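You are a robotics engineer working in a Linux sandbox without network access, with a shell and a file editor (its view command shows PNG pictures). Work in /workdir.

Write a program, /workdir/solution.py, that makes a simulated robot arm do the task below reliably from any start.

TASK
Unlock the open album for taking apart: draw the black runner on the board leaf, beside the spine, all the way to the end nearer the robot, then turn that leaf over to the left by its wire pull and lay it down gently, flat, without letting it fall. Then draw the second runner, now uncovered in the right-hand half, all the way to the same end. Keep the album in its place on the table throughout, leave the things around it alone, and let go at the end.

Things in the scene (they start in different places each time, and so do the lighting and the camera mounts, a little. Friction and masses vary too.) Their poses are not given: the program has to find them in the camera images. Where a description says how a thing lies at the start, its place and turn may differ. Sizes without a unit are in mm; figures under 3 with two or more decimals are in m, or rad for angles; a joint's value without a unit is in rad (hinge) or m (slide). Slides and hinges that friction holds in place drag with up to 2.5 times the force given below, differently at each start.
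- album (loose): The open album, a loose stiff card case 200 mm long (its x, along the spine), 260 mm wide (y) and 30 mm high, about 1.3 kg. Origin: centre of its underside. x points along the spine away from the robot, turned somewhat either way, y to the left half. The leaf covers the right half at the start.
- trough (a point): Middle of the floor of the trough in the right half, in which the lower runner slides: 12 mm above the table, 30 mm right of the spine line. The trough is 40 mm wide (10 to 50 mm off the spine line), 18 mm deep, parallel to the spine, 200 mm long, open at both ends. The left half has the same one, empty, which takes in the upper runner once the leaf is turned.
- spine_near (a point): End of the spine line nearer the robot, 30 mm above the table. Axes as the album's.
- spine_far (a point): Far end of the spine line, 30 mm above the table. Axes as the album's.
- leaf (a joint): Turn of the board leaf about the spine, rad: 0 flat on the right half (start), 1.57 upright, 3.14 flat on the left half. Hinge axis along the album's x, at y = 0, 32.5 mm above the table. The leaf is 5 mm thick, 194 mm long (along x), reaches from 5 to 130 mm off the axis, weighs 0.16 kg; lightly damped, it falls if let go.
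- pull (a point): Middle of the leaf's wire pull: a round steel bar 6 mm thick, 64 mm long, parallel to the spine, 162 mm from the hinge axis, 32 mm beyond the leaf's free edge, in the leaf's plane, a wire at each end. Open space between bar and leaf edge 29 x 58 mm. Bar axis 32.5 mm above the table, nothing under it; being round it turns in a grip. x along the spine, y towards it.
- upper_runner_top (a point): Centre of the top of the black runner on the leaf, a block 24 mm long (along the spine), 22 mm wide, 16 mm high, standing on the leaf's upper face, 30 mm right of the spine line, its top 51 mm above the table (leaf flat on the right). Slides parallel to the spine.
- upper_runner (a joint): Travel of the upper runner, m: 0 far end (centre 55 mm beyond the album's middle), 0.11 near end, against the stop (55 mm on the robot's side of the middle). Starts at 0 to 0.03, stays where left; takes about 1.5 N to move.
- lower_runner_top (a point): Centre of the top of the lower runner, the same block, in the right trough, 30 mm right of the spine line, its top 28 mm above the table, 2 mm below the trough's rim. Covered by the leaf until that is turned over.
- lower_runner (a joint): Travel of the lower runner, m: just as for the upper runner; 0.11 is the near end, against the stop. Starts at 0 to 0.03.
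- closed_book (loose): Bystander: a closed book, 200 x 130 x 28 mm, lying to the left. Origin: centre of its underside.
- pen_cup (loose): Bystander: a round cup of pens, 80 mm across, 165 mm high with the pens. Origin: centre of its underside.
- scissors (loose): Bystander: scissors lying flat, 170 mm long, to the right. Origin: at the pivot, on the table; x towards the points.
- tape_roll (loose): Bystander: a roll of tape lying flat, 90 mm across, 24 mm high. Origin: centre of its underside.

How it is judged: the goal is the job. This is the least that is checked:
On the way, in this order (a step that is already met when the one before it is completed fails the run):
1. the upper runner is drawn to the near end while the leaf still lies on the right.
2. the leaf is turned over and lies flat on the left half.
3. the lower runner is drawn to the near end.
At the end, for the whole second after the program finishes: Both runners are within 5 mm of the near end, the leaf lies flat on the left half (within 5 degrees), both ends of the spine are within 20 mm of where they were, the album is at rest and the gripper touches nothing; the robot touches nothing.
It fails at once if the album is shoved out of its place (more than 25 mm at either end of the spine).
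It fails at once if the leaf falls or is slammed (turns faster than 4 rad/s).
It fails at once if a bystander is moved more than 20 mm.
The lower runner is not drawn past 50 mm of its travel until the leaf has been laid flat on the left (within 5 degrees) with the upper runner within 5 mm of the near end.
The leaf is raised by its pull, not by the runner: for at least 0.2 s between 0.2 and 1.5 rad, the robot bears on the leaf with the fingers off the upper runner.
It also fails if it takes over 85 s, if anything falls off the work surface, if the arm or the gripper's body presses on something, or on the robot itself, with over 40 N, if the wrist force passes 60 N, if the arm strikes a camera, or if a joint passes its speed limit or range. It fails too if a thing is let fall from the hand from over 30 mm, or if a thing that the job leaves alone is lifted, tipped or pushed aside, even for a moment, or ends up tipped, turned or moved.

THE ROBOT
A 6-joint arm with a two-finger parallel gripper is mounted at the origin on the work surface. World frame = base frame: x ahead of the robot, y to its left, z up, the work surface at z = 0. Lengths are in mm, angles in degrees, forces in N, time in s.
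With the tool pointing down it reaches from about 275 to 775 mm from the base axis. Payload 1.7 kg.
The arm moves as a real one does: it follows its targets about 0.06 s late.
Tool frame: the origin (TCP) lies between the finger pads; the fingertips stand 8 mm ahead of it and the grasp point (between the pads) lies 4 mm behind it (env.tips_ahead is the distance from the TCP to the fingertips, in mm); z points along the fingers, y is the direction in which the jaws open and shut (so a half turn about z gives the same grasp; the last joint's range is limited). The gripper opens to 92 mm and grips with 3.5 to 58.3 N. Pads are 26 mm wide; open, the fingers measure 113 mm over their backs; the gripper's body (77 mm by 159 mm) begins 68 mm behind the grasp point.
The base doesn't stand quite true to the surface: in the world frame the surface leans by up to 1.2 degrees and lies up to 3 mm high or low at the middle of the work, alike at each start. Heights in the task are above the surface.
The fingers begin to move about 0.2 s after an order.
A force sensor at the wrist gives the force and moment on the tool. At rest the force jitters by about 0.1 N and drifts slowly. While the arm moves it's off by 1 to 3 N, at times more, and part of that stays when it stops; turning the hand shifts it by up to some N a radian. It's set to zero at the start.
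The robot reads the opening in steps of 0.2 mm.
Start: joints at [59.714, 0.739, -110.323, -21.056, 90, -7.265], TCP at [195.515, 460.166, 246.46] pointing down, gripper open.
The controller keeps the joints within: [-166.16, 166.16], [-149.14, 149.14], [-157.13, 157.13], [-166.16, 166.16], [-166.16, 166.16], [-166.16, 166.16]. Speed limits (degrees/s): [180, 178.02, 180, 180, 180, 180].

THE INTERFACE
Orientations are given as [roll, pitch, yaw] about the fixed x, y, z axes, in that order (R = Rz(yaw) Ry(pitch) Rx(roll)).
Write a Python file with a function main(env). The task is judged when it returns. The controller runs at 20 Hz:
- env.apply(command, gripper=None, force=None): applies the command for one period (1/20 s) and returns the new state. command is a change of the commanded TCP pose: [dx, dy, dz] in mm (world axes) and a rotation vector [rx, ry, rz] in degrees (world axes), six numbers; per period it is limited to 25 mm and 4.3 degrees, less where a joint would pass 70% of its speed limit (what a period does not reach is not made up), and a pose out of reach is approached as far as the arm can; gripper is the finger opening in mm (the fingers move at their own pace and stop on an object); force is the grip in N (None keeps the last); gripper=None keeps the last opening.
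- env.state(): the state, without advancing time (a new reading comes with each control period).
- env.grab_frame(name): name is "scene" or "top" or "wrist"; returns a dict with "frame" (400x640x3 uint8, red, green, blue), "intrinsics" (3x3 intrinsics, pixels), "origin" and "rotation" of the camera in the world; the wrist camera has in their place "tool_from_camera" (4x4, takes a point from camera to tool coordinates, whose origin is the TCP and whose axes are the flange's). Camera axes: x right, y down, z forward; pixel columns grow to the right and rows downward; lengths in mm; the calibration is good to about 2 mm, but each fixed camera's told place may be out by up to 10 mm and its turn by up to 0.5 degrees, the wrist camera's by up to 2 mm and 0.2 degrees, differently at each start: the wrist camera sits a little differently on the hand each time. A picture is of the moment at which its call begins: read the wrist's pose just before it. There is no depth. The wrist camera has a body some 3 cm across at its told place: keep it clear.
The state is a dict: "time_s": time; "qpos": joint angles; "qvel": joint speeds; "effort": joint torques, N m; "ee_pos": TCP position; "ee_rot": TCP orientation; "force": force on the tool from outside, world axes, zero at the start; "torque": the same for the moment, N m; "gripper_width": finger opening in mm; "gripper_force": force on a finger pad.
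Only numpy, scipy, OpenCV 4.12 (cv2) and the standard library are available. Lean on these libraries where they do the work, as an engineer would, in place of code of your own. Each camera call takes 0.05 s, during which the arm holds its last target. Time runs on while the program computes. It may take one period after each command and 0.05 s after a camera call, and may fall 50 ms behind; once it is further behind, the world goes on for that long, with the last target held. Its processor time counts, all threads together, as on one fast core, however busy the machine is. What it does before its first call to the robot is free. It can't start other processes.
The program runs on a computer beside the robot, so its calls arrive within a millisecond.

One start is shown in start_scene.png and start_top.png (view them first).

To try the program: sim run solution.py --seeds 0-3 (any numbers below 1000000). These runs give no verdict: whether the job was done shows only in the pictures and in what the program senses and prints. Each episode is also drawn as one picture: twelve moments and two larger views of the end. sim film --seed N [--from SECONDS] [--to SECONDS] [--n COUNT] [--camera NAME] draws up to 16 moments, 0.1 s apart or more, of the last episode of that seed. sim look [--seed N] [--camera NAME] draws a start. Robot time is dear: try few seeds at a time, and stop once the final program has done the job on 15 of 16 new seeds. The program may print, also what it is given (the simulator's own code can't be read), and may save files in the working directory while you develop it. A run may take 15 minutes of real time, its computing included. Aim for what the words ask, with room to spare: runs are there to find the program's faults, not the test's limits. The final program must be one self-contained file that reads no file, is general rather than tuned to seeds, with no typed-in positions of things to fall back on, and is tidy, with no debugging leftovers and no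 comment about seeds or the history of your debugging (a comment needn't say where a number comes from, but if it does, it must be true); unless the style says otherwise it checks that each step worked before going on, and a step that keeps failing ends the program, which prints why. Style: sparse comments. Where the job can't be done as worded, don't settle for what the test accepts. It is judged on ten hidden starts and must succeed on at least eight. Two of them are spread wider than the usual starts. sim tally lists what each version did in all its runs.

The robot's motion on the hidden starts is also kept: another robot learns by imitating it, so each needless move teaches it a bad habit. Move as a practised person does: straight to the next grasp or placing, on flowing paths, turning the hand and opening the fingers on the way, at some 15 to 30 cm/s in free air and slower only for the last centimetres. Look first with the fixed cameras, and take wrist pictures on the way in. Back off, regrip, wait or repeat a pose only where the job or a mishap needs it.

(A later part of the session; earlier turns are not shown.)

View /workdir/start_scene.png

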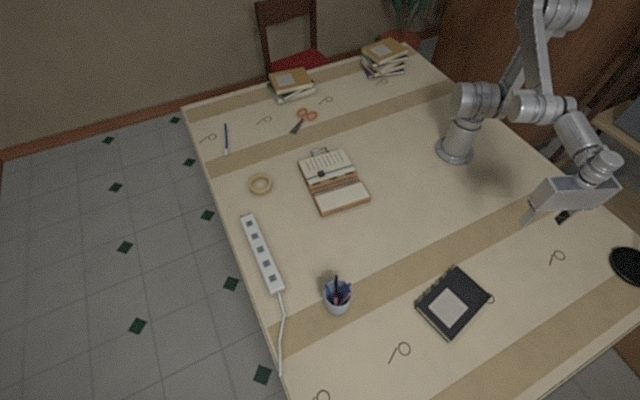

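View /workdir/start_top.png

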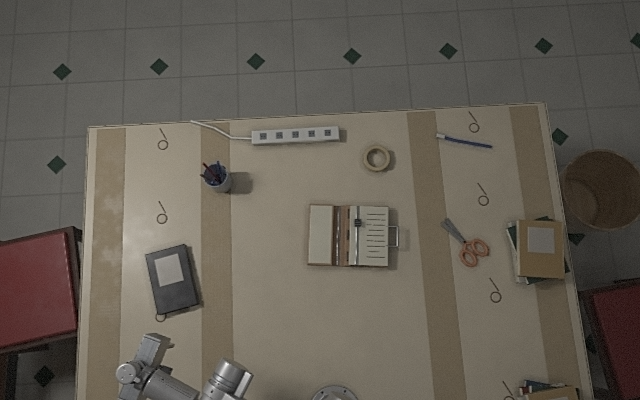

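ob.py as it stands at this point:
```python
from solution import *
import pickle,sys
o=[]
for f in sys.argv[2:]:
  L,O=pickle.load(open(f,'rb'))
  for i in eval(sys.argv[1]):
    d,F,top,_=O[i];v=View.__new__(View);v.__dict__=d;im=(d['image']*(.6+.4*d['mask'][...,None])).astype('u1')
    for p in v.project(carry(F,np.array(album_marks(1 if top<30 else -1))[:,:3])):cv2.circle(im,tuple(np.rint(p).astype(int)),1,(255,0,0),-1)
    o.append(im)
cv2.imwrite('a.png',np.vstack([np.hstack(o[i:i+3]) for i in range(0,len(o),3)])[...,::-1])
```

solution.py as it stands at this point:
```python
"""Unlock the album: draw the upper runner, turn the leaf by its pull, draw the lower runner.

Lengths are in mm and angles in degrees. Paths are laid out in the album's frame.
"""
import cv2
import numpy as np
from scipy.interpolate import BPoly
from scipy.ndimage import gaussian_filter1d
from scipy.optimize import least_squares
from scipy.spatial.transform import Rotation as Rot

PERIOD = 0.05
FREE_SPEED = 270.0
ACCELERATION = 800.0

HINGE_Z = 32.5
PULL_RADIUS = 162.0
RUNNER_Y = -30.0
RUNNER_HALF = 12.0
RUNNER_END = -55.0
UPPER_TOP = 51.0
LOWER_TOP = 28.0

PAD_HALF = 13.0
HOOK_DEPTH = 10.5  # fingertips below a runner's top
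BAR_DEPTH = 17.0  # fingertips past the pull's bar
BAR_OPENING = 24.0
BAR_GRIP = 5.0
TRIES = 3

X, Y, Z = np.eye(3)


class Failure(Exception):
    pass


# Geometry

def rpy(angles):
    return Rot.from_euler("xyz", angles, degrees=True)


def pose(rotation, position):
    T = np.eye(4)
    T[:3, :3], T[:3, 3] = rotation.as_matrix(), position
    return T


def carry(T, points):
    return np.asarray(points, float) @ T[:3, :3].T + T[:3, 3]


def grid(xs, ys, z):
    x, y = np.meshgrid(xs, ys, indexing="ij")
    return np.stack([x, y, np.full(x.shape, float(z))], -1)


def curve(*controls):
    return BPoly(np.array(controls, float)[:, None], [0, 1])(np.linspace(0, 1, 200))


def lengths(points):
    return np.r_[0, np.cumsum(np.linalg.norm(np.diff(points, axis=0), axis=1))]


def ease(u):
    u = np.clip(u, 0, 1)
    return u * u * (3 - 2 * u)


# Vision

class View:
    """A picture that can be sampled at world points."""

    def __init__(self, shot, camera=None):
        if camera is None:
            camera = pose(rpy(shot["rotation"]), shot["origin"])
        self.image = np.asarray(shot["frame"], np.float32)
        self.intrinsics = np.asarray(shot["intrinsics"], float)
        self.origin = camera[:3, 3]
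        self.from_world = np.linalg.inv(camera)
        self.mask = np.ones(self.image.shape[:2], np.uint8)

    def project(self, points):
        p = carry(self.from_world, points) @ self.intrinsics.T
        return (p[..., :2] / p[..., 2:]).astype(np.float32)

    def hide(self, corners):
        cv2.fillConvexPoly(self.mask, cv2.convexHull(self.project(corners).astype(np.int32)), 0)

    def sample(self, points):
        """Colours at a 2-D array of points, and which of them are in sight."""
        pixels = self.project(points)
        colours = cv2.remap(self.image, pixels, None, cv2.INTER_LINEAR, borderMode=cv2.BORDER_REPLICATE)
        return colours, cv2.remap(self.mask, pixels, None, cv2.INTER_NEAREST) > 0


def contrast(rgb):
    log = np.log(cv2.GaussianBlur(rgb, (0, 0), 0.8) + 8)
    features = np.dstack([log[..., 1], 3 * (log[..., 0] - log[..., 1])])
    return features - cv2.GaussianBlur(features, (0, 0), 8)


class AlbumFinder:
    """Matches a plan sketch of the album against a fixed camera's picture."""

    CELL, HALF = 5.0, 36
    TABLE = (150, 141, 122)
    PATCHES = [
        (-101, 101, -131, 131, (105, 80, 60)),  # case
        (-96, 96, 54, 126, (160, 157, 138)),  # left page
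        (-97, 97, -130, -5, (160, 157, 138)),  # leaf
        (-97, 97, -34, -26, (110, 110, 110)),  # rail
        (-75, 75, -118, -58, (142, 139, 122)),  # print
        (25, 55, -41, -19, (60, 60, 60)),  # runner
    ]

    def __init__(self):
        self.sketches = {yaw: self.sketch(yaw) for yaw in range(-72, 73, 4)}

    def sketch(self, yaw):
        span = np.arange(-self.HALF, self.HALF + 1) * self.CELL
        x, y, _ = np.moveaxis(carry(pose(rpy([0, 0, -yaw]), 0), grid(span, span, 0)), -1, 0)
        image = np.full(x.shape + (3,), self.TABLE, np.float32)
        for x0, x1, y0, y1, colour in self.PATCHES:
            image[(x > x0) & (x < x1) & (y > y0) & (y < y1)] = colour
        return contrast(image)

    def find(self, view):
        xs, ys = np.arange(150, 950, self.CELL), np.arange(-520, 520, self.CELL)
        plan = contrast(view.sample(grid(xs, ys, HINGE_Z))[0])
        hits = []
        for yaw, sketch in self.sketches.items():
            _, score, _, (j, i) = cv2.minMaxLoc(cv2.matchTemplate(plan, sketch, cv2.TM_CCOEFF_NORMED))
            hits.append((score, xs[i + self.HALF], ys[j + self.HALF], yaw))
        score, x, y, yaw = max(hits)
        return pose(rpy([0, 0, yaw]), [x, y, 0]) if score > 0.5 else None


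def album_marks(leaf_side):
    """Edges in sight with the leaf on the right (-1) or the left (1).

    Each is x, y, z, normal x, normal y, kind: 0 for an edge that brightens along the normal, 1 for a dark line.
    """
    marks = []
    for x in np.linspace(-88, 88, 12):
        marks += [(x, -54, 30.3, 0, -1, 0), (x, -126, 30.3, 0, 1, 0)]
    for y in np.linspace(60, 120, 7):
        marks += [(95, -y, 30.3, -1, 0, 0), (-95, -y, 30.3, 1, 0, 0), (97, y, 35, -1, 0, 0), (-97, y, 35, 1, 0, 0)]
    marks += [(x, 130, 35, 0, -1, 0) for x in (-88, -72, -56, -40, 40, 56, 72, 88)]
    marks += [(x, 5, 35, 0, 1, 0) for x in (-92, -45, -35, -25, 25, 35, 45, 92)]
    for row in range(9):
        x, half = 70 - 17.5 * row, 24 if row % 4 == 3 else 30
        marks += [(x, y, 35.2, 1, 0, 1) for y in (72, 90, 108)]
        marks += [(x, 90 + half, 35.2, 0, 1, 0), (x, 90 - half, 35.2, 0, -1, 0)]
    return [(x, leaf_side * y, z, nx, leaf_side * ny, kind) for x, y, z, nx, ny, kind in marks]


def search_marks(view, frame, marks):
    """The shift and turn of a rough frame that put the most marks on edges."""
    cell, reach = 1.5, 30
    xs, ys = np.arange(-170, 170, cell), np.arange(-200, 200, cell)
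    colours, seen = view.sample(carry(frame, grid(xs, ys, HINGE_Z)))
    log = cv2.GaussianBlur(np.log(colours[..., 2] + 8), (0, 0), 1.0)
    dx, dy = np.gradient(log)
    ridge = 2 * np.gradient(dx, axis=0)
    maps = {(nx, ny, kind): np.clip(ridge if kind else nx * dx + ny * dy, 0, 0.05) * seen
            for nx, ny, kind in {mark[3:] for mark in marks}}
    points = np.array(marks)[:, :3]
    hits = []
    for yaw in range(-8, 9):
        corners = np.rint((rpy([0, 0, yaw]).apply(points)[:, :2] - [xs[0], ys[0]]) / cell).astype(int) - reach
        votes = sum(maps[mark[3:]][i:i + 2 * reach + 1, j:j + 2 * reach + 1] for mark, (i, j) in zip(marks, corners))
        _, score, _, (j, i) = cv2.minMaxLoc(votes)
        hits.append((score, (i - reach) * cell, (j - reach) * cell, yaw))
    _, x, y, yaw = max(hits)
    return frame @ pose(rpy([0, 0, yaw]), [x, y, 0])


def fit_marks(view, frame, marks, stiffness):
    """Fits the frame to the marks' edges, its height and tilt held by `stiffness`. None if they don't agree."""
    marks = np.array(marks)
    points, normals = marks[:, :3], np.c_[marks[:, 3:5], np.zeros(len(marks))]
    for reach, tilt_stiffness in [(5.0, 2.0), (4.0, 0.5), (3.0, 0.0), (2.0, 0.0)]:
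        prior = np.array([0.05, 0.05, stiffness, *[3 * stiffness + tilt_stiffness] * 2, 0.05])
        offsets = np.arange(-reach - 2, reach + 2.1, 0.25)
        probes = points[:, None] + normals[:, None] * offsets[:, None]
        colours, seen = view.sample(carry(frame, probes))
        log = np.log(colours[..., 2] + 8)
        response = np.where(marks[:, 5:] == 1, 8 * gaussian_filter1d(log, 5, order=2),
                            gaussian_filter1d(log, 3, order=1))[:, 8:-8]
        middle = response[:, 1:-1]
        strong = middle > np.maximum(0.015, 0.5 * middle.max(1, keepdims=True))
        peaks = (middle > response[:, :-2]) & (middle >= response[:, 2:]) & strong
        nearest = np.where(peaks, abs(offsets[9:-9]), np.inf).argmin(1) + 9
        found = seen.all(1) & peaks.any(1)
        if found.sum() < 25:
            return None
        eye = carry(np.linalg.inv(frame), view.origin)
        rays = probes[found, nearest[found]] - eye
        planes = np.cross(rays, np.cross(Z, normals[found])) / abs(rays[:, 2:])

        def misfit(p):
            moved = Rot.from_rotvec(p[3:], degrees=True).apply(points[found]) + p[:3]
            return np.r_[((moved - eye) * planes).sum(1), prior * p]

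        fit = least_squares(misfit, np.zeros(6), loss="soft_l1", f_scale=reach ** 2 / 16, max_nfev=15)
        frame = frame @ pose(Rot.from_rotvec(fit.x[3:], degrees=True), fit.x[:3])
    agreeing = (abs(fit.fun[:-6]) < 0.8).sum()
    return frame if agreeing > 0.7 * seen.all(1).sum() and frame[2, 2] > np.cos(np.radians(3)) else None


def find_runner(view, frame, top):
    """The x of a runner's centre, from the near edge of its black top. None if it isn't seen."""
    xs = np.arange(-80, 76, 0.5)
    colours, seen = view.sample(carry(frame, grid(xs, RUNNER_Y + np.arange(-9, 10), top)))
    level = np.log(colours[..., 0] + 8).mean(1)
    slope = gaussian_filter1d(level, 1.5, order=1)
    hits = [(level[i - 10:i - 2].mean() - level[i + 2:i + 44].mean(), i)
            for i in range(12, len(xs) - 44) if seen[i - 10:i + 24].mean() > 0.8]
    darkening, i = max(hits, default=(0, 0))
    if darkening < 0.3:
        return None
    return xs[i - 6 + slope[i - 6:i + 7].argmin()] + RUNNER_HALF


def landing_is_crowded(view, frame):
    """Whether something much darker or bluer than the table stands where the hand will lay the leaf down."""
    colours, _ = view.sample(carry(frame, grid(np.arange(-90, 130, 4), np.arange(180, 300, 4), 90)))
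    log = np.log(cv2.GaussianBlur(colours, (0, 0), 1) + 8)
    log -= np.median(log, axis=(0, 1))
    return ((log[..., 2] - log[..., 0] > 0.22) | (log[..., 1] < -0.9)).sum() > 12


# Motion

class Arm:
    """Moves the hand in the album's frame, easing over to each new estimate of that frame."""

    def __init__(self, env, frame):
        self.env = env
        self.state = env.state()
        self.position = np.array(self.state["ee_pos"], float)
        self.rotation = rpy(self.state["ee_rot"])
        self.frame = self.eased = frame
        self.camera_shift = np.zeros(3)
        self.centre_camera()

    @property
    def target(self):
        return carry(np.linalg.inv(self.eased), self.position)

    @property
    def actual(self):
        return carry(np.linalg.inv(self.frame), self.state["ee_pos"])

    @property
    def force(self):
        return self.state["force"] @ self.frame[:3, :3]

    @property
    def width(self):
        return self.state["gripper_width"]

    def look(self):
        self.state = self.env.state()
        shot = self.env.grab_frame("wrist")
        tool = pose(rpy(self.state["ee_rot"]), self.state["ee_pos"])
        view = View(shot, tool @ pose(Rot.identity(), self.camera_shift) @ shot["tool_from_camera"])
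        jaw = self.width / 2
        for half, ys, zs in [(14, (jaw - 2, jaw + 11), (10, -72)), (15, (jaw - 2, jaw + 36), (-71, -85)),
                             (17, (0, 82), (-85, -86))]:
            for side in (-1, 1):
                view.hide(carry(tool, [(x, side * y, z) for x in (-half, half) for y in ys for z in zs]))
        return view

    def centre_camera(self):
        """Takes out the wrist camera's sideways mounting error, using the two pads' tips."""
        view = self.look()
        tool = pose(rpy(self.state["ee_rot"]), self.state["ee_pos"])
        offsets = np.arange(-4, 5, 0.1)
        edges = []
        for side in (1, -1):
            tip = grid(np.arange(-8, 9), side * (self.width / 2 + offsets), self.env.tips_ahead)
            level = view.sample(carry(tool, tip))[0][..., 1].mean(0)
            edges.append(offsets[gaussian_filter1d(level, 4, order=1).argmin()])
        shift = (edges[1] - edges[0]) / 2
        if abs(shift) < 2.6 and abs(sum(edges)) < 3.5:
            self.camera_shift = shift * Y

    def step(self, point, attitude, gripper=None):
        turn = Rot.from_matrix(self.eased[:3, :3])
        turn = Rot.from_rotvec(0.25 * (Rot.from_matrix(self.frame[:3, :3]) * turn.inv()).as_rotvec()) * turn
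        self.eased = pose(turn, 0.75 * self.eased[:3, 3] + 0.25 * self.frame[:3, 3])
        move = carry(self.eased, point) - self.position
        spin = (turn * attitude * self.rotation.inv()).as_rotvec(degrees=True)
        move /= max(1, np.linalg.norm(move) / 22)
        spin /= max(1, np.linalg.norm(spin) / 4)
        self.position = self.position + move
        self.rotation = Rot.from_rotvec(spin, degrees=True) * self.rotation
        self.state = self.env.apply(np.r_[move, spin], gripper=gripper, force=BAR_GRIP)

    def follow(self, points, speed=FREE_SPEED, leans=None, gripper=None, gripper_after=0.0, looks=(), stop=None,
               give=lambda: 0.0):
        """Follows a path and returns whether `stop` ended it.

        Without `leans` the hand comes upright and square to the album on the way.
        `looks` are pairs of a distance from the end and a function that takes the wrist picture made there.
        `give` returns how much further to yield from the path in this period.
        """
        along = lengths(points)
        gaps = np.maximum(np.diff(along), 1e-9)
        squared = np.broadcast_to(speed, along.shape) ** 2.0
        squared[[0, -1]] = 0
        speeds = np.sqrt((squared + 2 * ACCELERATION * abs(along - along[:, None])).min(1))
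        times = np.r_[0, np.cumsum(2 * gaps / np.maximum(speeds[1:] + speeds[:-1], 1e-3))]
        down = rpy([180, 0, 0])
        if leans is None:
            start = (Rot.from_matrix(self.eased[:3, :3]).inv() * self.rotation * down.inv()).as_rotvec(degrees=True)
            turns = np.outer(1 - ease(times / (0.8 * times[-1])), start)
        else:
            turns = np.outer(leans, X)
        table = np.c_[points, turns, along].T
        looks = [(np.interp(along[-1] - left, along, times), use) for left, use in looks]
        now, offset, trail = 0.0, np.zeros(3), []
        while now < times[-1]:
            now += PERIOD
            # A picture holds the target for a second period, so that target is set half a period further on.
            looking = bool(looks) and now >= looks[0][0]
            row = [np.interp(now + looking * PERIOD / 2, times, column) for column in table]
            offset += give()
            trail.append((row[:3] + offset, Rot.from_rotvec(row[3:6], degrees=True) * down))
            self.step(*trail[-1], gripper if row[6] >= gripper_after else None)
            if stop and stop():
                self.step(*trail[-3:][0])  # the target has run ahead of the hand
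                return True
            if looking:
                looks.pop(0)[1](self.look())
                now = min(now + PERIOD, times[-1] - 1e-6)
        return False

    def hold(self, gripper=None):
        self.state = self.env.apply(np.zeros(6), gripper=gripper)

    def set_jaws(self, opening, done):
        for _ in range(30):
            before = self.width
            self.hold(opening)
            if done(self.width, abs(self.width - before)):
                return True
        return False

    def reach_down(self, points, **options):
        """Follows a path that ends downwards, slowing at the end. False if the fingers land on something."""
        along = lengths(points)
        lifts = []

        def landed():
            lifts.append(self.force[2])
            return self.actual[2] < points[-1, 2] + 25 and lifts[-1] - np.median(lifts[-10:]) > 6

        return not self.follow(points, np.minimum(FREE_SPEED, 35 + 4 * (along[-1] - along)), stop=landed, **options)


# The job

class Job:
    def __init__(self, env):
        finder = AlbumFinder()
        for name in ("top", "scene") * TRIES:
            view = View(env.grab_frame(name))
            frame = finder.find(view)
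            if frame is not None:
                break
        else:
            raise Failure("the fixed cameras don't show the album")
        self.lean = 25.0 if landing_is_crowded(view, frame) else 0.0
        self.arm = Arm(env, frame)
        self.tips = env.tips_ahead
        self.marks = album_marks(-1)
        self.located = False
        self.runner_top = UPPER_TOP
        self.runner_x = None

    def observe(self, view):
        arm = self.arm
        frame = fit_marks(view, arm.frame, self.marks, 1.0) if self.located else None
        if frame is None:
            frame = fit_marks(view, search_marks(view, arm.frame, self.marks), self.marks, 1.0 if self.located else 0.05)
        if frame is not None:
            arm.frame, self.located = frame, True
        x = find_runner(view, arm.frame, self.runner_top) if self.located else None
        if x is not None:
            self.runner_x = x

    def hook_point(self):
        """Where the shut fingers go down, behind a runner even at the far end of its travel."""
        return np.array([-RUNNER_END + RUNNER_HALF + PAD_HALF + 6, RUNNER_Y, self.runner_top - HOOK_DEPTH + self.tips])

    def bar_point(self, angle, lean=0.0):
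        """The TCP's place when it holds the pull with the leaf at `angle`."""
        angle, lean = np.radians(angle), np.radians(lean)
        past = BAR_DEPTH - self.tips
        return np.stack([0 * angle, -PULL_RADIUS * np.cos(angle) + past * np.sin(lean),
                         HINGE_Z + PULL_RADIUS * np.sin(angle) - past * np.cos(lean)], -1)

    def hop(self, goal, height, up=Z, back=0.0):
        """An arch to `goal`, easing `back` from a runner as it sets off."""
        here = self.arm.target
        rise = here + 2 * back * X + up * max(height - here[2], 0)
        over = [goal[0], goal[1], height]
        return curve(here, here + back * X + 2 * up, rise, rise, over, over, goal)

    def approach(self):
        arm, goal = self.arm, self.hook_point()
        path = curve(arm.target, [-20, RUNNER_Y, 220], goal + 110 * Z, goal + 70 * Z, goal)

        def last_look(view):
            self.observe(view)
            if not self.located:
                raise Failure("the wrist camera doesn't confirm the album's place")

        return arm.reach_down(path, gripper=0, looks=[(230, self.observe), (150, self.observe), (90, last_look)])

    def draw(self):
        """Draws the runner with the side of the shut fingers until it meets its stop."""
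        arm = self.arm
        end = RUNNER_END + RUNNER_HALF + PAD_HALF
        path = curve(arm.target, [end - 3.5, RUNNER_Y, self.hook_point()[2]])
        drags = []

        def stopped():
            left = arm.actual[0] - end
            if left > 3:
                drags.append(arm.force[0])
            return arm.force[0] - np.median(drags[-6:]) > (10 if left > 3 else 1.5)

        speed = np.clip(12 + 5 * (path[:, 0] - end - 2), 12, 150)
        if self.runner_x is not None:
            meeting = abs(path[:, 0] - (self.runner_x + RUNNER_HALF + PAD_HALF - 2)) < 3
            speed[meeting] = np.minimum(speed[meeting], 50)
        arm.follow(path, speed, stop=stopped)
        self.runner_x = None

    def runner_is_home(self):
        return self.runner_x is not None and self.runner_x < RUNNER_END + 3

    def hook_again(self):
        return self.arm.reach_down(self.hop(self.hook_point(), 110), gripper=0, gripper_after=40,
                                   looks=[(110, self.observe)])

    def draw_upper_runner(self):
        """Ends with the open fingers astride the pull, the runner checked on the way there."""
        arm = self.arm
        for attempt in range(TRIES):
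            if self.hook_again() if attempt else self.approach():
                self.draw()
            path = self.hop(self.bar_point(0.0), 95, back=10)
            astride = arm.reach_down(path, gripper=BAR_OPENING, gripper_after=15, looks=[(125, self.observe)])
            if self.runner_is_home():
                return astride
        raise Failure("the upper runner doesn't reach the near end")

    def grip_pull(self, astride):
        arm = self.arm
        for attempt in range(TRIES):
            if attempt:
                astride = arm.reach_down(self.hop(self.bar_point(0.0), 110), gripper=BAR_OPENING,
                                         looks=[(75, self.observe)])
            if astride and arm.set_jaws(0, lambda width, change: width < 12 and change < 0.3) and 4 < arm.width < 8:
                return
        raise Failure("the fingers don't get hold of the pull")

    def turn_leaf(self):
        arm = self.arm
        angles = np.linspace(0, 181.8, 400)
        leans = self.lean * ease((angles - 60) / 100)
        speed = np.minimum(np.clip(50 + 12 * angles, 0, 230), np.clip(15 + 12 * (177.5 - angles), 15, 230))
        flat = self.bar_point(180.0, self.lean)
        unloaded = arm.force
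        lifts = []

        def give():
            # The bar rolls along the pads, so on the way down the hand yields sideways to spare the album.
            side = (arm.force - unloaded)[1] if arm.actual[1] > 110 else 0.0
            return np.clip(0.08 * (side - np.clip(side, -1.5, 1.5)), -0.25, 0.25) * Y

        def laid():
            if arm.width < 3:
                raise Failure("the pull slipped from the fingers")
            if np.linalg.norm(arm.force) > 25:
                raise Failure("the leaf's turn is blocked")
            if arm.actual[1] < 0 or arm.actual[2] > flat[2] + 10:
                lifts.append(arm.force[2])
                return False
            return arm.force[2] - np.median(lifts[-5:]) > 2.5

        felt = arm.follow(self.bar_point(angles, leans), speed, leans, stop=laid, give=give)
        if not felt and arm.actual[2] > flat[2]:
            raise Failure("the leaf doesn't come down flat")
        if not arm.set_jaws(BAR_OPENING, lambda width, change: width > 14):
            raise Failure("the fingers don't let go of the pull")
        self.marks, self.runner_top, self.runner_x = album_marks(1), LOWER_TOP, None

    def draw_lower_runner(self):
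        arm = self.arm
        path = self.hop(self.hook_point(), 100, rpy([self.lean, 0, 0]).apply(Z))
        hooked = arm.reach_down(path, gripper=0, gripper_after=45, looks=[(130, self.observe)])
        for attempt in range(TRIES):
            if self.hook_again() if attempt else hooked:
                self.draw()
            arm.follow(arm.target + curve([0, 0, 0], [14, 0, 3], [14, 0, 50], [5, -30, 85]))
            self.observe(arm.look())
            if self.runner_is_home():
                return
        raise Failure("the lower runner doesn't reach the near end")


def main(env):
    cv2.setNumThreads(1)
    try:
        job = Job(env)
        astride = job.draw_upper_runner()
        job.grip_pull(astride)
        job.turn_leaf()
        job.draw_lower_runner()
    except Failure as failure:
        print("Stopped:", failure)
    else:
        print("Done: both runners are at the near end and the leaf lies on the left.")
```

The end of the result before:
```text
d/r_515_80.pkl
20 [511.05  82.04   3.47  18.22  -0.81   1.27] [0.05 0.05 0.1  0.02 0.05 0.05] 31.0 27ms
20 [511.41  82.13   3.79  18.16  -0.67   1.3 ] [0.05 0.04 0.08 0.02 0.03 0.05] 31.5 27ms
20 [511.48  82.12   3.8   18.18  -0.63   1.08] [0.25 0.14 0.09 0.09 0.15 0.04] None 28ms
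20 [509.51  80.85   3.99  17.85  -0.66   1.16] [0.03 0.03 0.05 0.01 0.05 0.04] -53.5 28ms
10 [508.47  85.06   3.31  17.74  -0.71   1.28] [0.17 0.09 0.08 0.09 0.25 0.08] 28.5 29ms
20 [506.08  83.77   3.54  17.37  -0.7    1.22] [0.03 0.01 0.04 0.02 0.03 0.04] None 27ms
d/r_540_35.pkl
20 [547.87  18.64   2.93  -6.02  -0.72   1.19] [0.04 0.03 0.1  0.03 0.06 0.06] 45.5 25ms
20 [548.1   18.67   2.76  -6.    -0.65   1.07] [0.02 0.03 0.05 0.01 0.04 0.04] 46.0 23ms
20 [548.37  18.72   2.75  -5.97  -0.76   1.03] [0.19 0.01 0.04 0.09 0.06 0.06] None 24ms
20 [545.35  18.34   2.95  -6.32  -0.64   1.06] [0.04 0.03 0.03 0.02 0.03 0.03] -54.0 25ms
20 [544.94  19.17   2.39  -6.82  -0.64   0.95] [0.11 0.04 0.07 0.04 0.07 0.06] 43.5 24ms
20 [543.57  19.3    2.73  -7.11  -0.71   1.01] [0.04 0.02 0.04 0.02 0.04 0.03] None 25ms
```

```bash
cd /workdir; python3 - <<'E'
s=open('solution.py').read()
def rep(a,b):
    global s
    assert s.count(a)==1,a
    s=s.replace(a,b)
rep("[(230, self.observe), (150, self.observe), (90, last_look)]","[(250, self.observe), (180, self.observe), (115, last_look)]")
i=s.index('    def observe');j=s.index('    def hook_point')
s=s[:i]+'''    def observe(self, view):
        """Updates the album's frame and the place of the runner in hand."""
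        arm = self.arm
        frame = fit_marks(view, search_marks(view, arm.frame, self.marks), self.marks, self.stiffness)
        if frame is not None:
            arm.frame, self.confirmed, self.stiffness = frame, True, 1.0
        x = find_runner(view, arm.frame, self.runner_top) if self.confirmed else None
        if x is not None:
            self.runner_x = x

'''+s[j:]
rep("        self.located = False\n","        self.confirmed = False\n        self.stiffness = 0.05\n")
rep("self.located","self.confirmed")
rep("        self.marks, self.runner_top, self.runner_x = album_marks(1), LOWER_TOP, None\n","        self.marks, self.confirmed = album_marks(1), False\n        self.runner_top, self.runner_x = LOWER_TOP, None\n")
rep("looks=[(130, self.observe)]","looks=[(170, self.observe), (110, self.observe)]")
rep("if self.hook_again() if attempt else hooked:","if (self.hook_again() if attempt else hooked) and self.confirmed:")
rep("""        raise Failure("the lower runner""","""        if not self.confirmed:
            raise Failure("the leaf isn't seen lying flat on the left")
        raise Failure("the lower runner""")
rep("agreeing > 0.7 *","agreeing > 0.65 *")
open('solution.py','w').write(s)
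E
rm d/r_*; cat solution.py tail.py > dev.py; sim run dev.py --seeds 1,112,114,131
```

```text
seed 1: ran (15.5 s, 0.05 s of it while the program computed)
  peaks (forces smoothed over 0.04 s; joint_speed as a share of its limit): {'wrist_N': 8.36, 'joint_speed': 0.32}
  printed:
     obs 2.10 [-70.  79. 196.] [547.79  18.57   2.71  -6.    -0.67   1.11]  45.5
     obs 2.35 [-15.  28. 182.] [548.08  18.7    2.81  -6.    -0.66   1.13]  46.0
     obs 2.60 [ 41. -10. 157.] [548.25  18.76   2.72  -5.99  -0.72   1.09]  46.5
    draw 5.00 [-30.73 -29.64  49.17] [-30.2 -30.   48.5] [ 1.03  0.22 -1.99] 0.5
     obs 5.50 [ -5. -74.  92.] [547.01  18.21   2.98  -6.11  -0.68   1.07]  -54.0
    grip_pull 6.70 [   0.21 -162.46   24.53] [  -0.  -162.    23.5] [-3.6  -0.26  0.25] 5.8
    turn_leaf 10.25 [  0.34 162.21  25.84] [  0.   162.11  26.23] [-2.45 -0.38 -0.23] 19.5
     obs 10.90 [31. 94. 95.] [546.25  19.02   2.4   -6.41  -0.69   1.1 ]  43.5
     obs 11.10 [54. 46. 98.] [546.37  19.12   2.51  -6.45  -0.66   0.96]  43.5
    draw 13.45 [-30.14 -29.87  26.07] [-29.53 -30.    25.5 ] [ 0.78  0.01 -1.93] 0.5
     obs 14.15 [-21. -59. 114.] [545.83  18.98   2.59  -6.6   -0.77   1.12]  -54.5
    Done: both runners are at the near end and the leaf lies on the left.
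    d/r_540_35.pkl lean 0.0 [0.  1.3 0. ]
seed 112: ran (20.4 s, 0.05 s of it while the program computed)
  peaks (forces smoothed over 0.04 s; joint_speed as a share of its limit): {'wrist_N': 8.69, 'joint_speed': 0.37}
  printed:
     obs 2.05 [-92.  -1. 200.] [530.  40.   0. -40.   0.  -0.] NOFIT None
     obs 2.30 [-27. -14. 184.] [530.  40.   0. -40.   0.  -0.] NOFIT None
     obs 2.55 [ 24.  -9. 157.] [531.8   24.95   1.79 -41.78  -0.8    0.91]  48.0
    draw 5.15 [-33.43 -29.73  49.03] [-33.5 -30.   48.5] [ 2.01 -2.03  0.53] 0.5
     obs 5.65 [ -5. -65.  92.] [524.16  24.01   2.16 -41.57  -0.27   1.09]  -52.0
     obs 7.15 [  44. -105.  106.] [530.45  26.78   4.46 -41.63  -0.15   0.41]  -52.0
    draw 9.60 [-33.12 -29.83  49.05] [-32.52 -30.    48.5 ] [ 1.68  0.14 -1.47] 0.5
     obs 10.10 [ -8. -71.  93.] [530.45  26.78   4.46 -41.63  -0.15   0.41] NOFIT -55.0
    grip_pull 11.30 [  -0.06 -161.95   24.43] [   0.  -162.    23.5] [ 0.11 -1.51  0.42] 5.8
    turn_leaf 14.90 [ -0.13 165.21  25.87] [  0.   164.13  25.48] [ 0.45 -0.55 -0.08] 19.5
     obs 15.55 [30. 98. 93.] [531.8   27.98   3.06 -40.81  -0.92   1.42]  37.5
     obs 15.75 [51. 49. 97.] [531.34  27.42   2.36 -40.56  -0.48   1.24]  37.5
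    draw 18.35 [-33.07 -29.75  26.09] [-32.46 -30.    25.5 ] [ 3.63 -0.49 -3.05] 0.5
     obs 19.05 [-23. -58. 114.] [530.86  30.29   2.89 -41.01  -0.87   1.  ]  -58.0
    Done: both runners are at the near end and the leaf lies on the left.
    d/r_530_40.pkl lean 0.0 [-0.   -1.25 -0.  ]
seed 114: ran (22.95 s, 0.05 s of it while the program computed)
  peaks (forces smoothed over 0.04 s; joint_speed as a share of its limit): {'wrist_N': 9.06, 'joint_speed': 0.43}
  printed:
     obs 2.80 [-77.  41. 194.] [ 561.57 -176.29   -0.91  -23.71   -0.91    0.97]  35.0
     obs 3.05 [-18.  13. 179.] [ 561.78 -176.25   -1.05  -23.67   -1.06    0.91]  37.0
     obs 3.30 [ 38. -13. 156.] [ 561.9  -176.23   -1.28  -23.69   -0.95    0.92]  37.5
    draw 5.70 [-30.64 -29.53  49.15] [-30.06 -30.    48.5 ] [ 3.04 -0.25 -1.64] 0.5
     obs 6.20 [ -6. -74.  92.] [ 560.95 -176.41   -1.19  -23.78   -0.86    0.94]  -53.5
    grip_pull 7.40 [   0.12 -162.38   24.5 ] [   0.  -162.    23.5] [-1.58 -2.3  -0.57] 5.8
    turn_leaf 10.80 [  0.72 162.17  28.83] [  0.   161.94  28.48] [-1.22 -2.02 -0.15] 19.5
     obs 11.45 [32. 94. 96.] [ 560.2  -175.45   -1.78  -24.4    -0.93    1.09]  24.5
     obs 11.65 [54. 45. 98.] [ 560.36 -175.54   -1.85  -24.45   -0.9     1.  ]  36.5
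    draw 14.00 [-30.15 -29.73  26.01] [-29.46 -30.    25.5 ] [ 2.77 -0.97 -2.76] 0.5
     obs 14.70 [-22. -59. 113.] [ 560.11 -175.63   -1.74  -24.51   -0.94    1.09]  None
     obs 15.20 [ 33. -47. 109.] [ 560.11 -175.51   -1.81  -24.55   -0.99    1.09]  -42.5
    draw 17.45 [-30.5  -29.63  26.1 ] [-29.92 -30.    25.5 ] [ 2.99 -1.09 -2.98] 0.5
     obs 18.15 [-22. -59. 113.] [ 559.6  -175.42   -1.68  -24.62   -1.      1.07]  None
     obs 18.65 [ 32. -47. 109.] [ 559.55 -175.29   -1.83  -24.64   -0.95    1.13]  -42.5
    draw 20.90 [-30.49 -29.67  26.11] [-29.92 -30.    25.5 ] [ 3.06 -0.92 -3.15] 0.5
     obs 21.60 [-22. -59. 113.] [ 559.01 -175.22   -1.7   -24.71   -0.95    1.07]  None
    Stopped: the lower runner doesn't reach the near end
    d/r_550_-190.pkl lean 0.0 [0.  0.1 0. ]
seed 131: ran (15.8 s)
  peaks (forces smoothed over 0.04 s; joint_speed as a share of its limit): {'wrist_N': 10.21, 'joint_speed': 0.28}
  printed:
     obs 2.10 [-85.  12. 199.] [610.  85.   0. -24.   0.  -0.] NOFIT None
     obs 2.35 [-22.  -6. 182.] [610.  85.   0. -24.   0.  -0.] NOFIT None
     obs 2.60 [ 30. -22. 155.] [620.68  84.93   2.6  -23.94  -1.16   1.18]  50.0
    draw 5.20 [-33.36 -29.72  49.07] [-33.5 -30.   48.5] [-0.11 -1.82  0.79] 0.5
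     obs 5.70 [ -9. -70.  93.] [620.68  84.93   2.6  -23.94  -1.16   1.18] NOFIT -57.0
    grip_pull 6.90 [   0.15 -161.67   24.52] [   0.  -162.    23.5] [-2.64 -0.08  0.11] 5.8
    turn_leaf 10.40 [  0.09 163.94  28.84] [ -0.   162.59  28.01] [-1.2  -0.05 -0.25] 19.5
     obs 11.00 [24. 98. 84.] [616.32  81.48   5.02 -24.05  -1.05   1.1 ]  None
     obs 11.20 [46. 47. 90.] [617.4   84.64   1.78 -24.27  -1.28   1.84]  25.5
    draw 13.75 [-32.71 -29.69  26.01] [-31.85 -30.    25.5 ] [ 1.25 -0.42 -1.27] 0.5
     obs 14.45 [-25. -58. 110.] [615.94  85.66   3.98 -24.25  -0.86   1.02]  -54.0
    Done: both runners are at the near end and the leaf lies on the left.
    d/r_610_85.pkl lean 25.0 [0.  0.8 0. ]
seed 1 drawn, picture: /workdir/pics/film_16_1.png
seed 112 drawn, picture: /workdir/pics/film_16_112.png
seed 114 drawn, picture: /workdir/pics/film_16_114.png
seed 131 drawn, picture: /workdir/pics/film_16_131.png
4 run
```

```bash
cd /workdir; python3 ob.py 4,6,7 d/r_550_-190.pkl; mv a.png b.png; python3 ob.py 1,3,-1 d/r_530_40.pkl d/r_610_85.pkl
```

View /workdir/a.png

View /workdir/b.png

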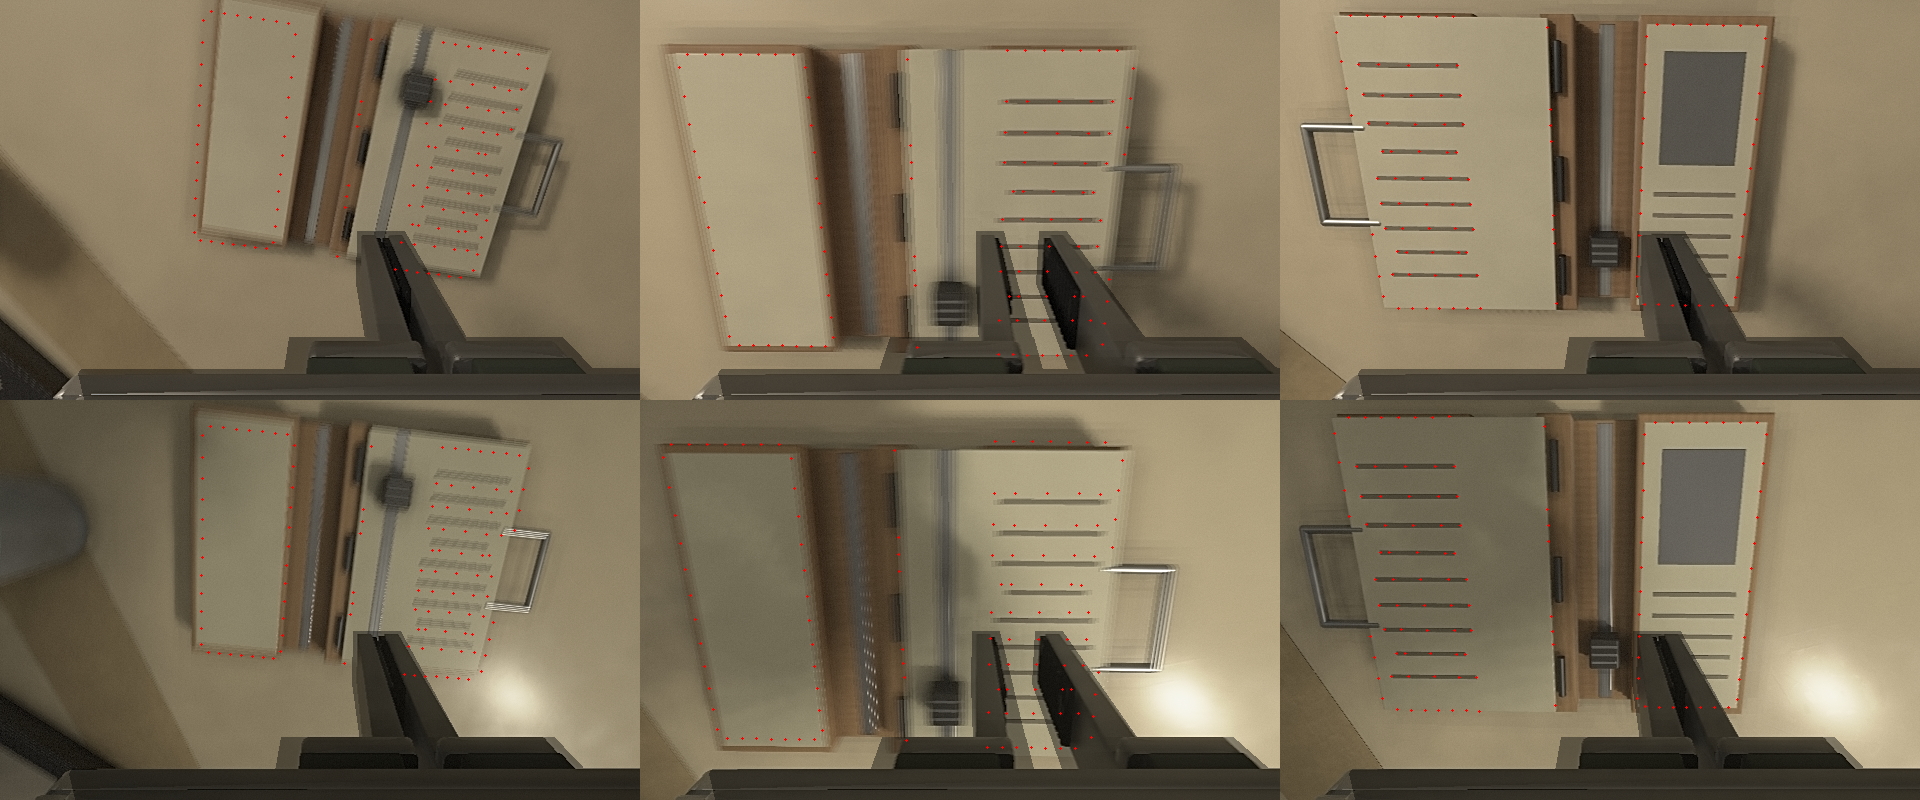

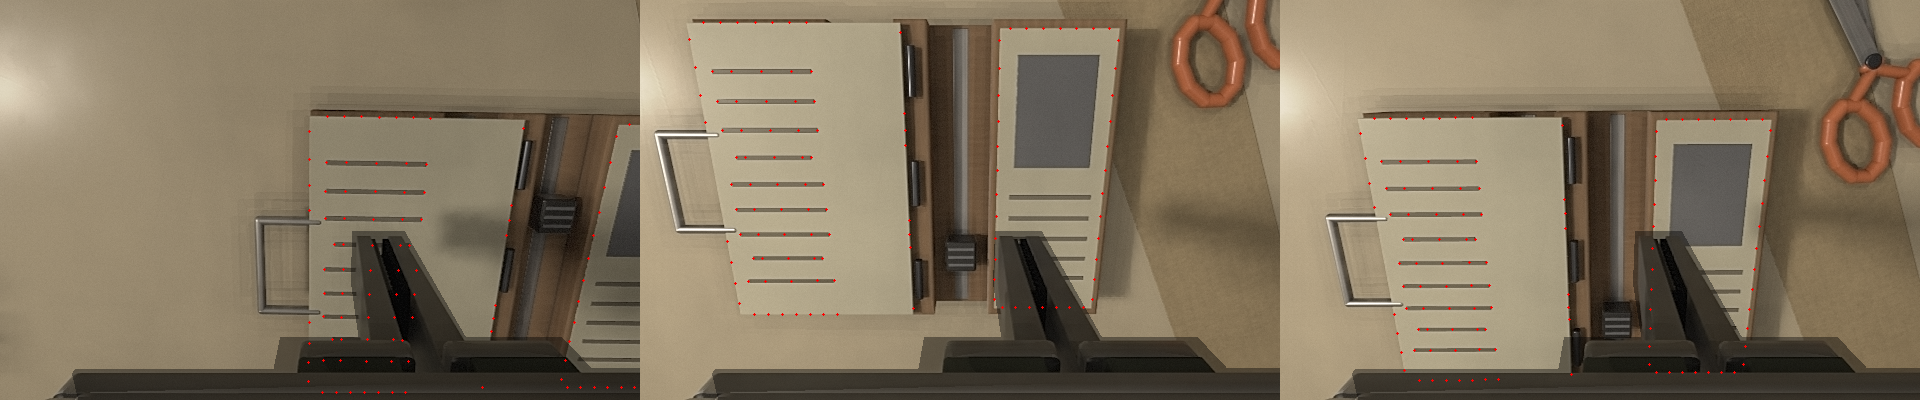

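```bash
cd /workdir; cat > pr.py <<'E'
from solution import *
import pickle,glob
np.set_printoptions(linewidth=220)
xs=np.arange(-80,-20,2.);print(xs.astype(int))
for f in sorted(glob.glob('d/r_*')):
  L,O=pickle.load(open(f,'rb'))
  for d,F,top,_ in (O[3],O[-1]):
    v=View.__new__(View);v.__dict__=d;v.image=v.image.astype('f4');print(f,top)
    c=v.sample(carry(F,grid(xs,-30+np.array([-9,-8,-7,7,8,9]),top)))[0].mean(1);m=v.sample(carry(F,grid(xs,-30+np.arange(-3,4),top)))[0].mean(1)
    for a in(c[:,0],c[:,0]-c[:,2],m[:,1]):print(''.join('%4d'%x for x in a))
E
python3 pr.py
```

```text
[-80 -78 -76 -74 -72 -70 -68 -66 -64 -62 -60 -58 -56 -54 -52 -50 -48 -46 -44 -42 -40 -38 -36 -34 -32 -30 -28 -26 -24 -22]
d/r_530_40.pkl 51.0
 118 112 117 146 143 144 137 136  89  59  80  54  55  81  52  52  78  53  53  54  57  60  64  93 123 130 135 139 145 149
  26  27  30  33  34  34  33  31  23  14  12  12  12  11  11  11  11  11  11  12  13  15  17  23  29  31  33  34  35  35
 107 101 107 101 101 101  93  94  53  45  83  45  46  87  47  46  86  47  48  43  43  42  38  61  83  92  97 105 111 117
d/r_530_40.pkl 28.0
  86  85  87  86  81  77  64  55  54  82  57  52  86  61  53  84  64  56  52  40  40  52  66  74  75  77  84  83  84  89
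  40  40  39  39  37  34  28  19  11   9   9   9   9   9   9   9   9   9  10  12  15  22  29  33  35  36  37  38  39  40
 101 101 101 100  98  90  88  58  47  81  54  49  85  58  49  82  61  52  46  44  41  64  83  89 102 105 108 110 111 111
d/r_540_35.pkl 51.0
  96 112 158 156 155 152 154 109  87 100  70  82  93  74  81  93  71  85  44  40  43  45  57  89 105 109 113 122 149 153
  23  27  31  32  32  31  30  22  12   9   9  10   9   9   9   9   9   9   8   9  10  11  13  18  21  23  24  26  30  32
  84 102 173 170 171 159 164 115  77  97  54  80  88  68  76  93  64  83  38  32  31  29  25  47  54  67  81 133 158 162
d/r_540_35.pkl 28.0
 107 108 103 103 102 100  96  63  67  93  60  64  85  62  62  88  61  63  41  38  40  47  58  66  74  75  85 100 102 103
  47  46  45  45  44  43  38  25  13  10   9   9   9   9   9   9   9   9  11  13  15  18  23  26  29  32  37  42  43  44
 145 144 143 142 139 130 134  63  57  93  54  60  85  53  57  90  58  59  34  34  33  35  40  47  58  58 116 121 123 125
d/r_550_-190.pkl 51.0
 100 105 125 161 160 155 153 126  44  89  60  49  84  74  50  77  55  54  53  50  54  59  69 143 148 153 155 160 166 169
  23  25  29  33  34  33  32  22  10   7   7   7   7   7   7   7   7   7   8  11  12  13  19  28  32  33  33  35  36  36
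  92  95 108 104 106  98  98  90  42  92  63  45  87  69  48  81  53  52  51  46  46  43  37  91  99 108 113 119 125 129
d/r_550_-190.pkl 28.0
  81  79  78  79  76  72  68  55  52  89  57  53  92  56  52  96  63  58  46  33  35  48  64  68  73  73  75  80  79  81
  35  34  34  34  33  32  28  19  10   7   7   7   7   7   7   7   7   8   9  11  13  19  26  29  31  32  32  34  35  36
  87  87  86  86  84  78  76  52  48  92  54  47  94  53  51  96  62  56  37  37  35  51  63  71  82  83  88  90  92  94
d/r_610_85.pkl 51.0
  94 102 157 151 145 151  78  79  92  75  80  85  64  57  69  53  53  50  52  51  53  74  77  87  94  98 111 116 118 117
  25  27  30  30  30  26  20  17  16  16  15  15  13  11  11  11  11  12  12  12  13  16  18  20  20  21  23  24  25  25
  87  96 115 113 105 114  41  50  74  46  51  70  44  46  68  44  44  39  35  35  32  47  47  57  65  72  89  94  99  98
d/r_610_85.pkl 28.0
  97  90  90  91  88  89  84  70  62  91  66  60  87  56  56  85  54  60  47  38  40  48  56  63  68  72  83  88  91  89
  42  41  40  40  40  39  36  25  14  11  11  11  10  10  10  10  10  10  10  12  14  18  24  26  29  33  36  39  40  41
  92  90  90  89  87  83  79  70  51  90  56  51  81  50  50  82  51  51  44  36  36  38  40  46  62  73  86  88  89  89
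```

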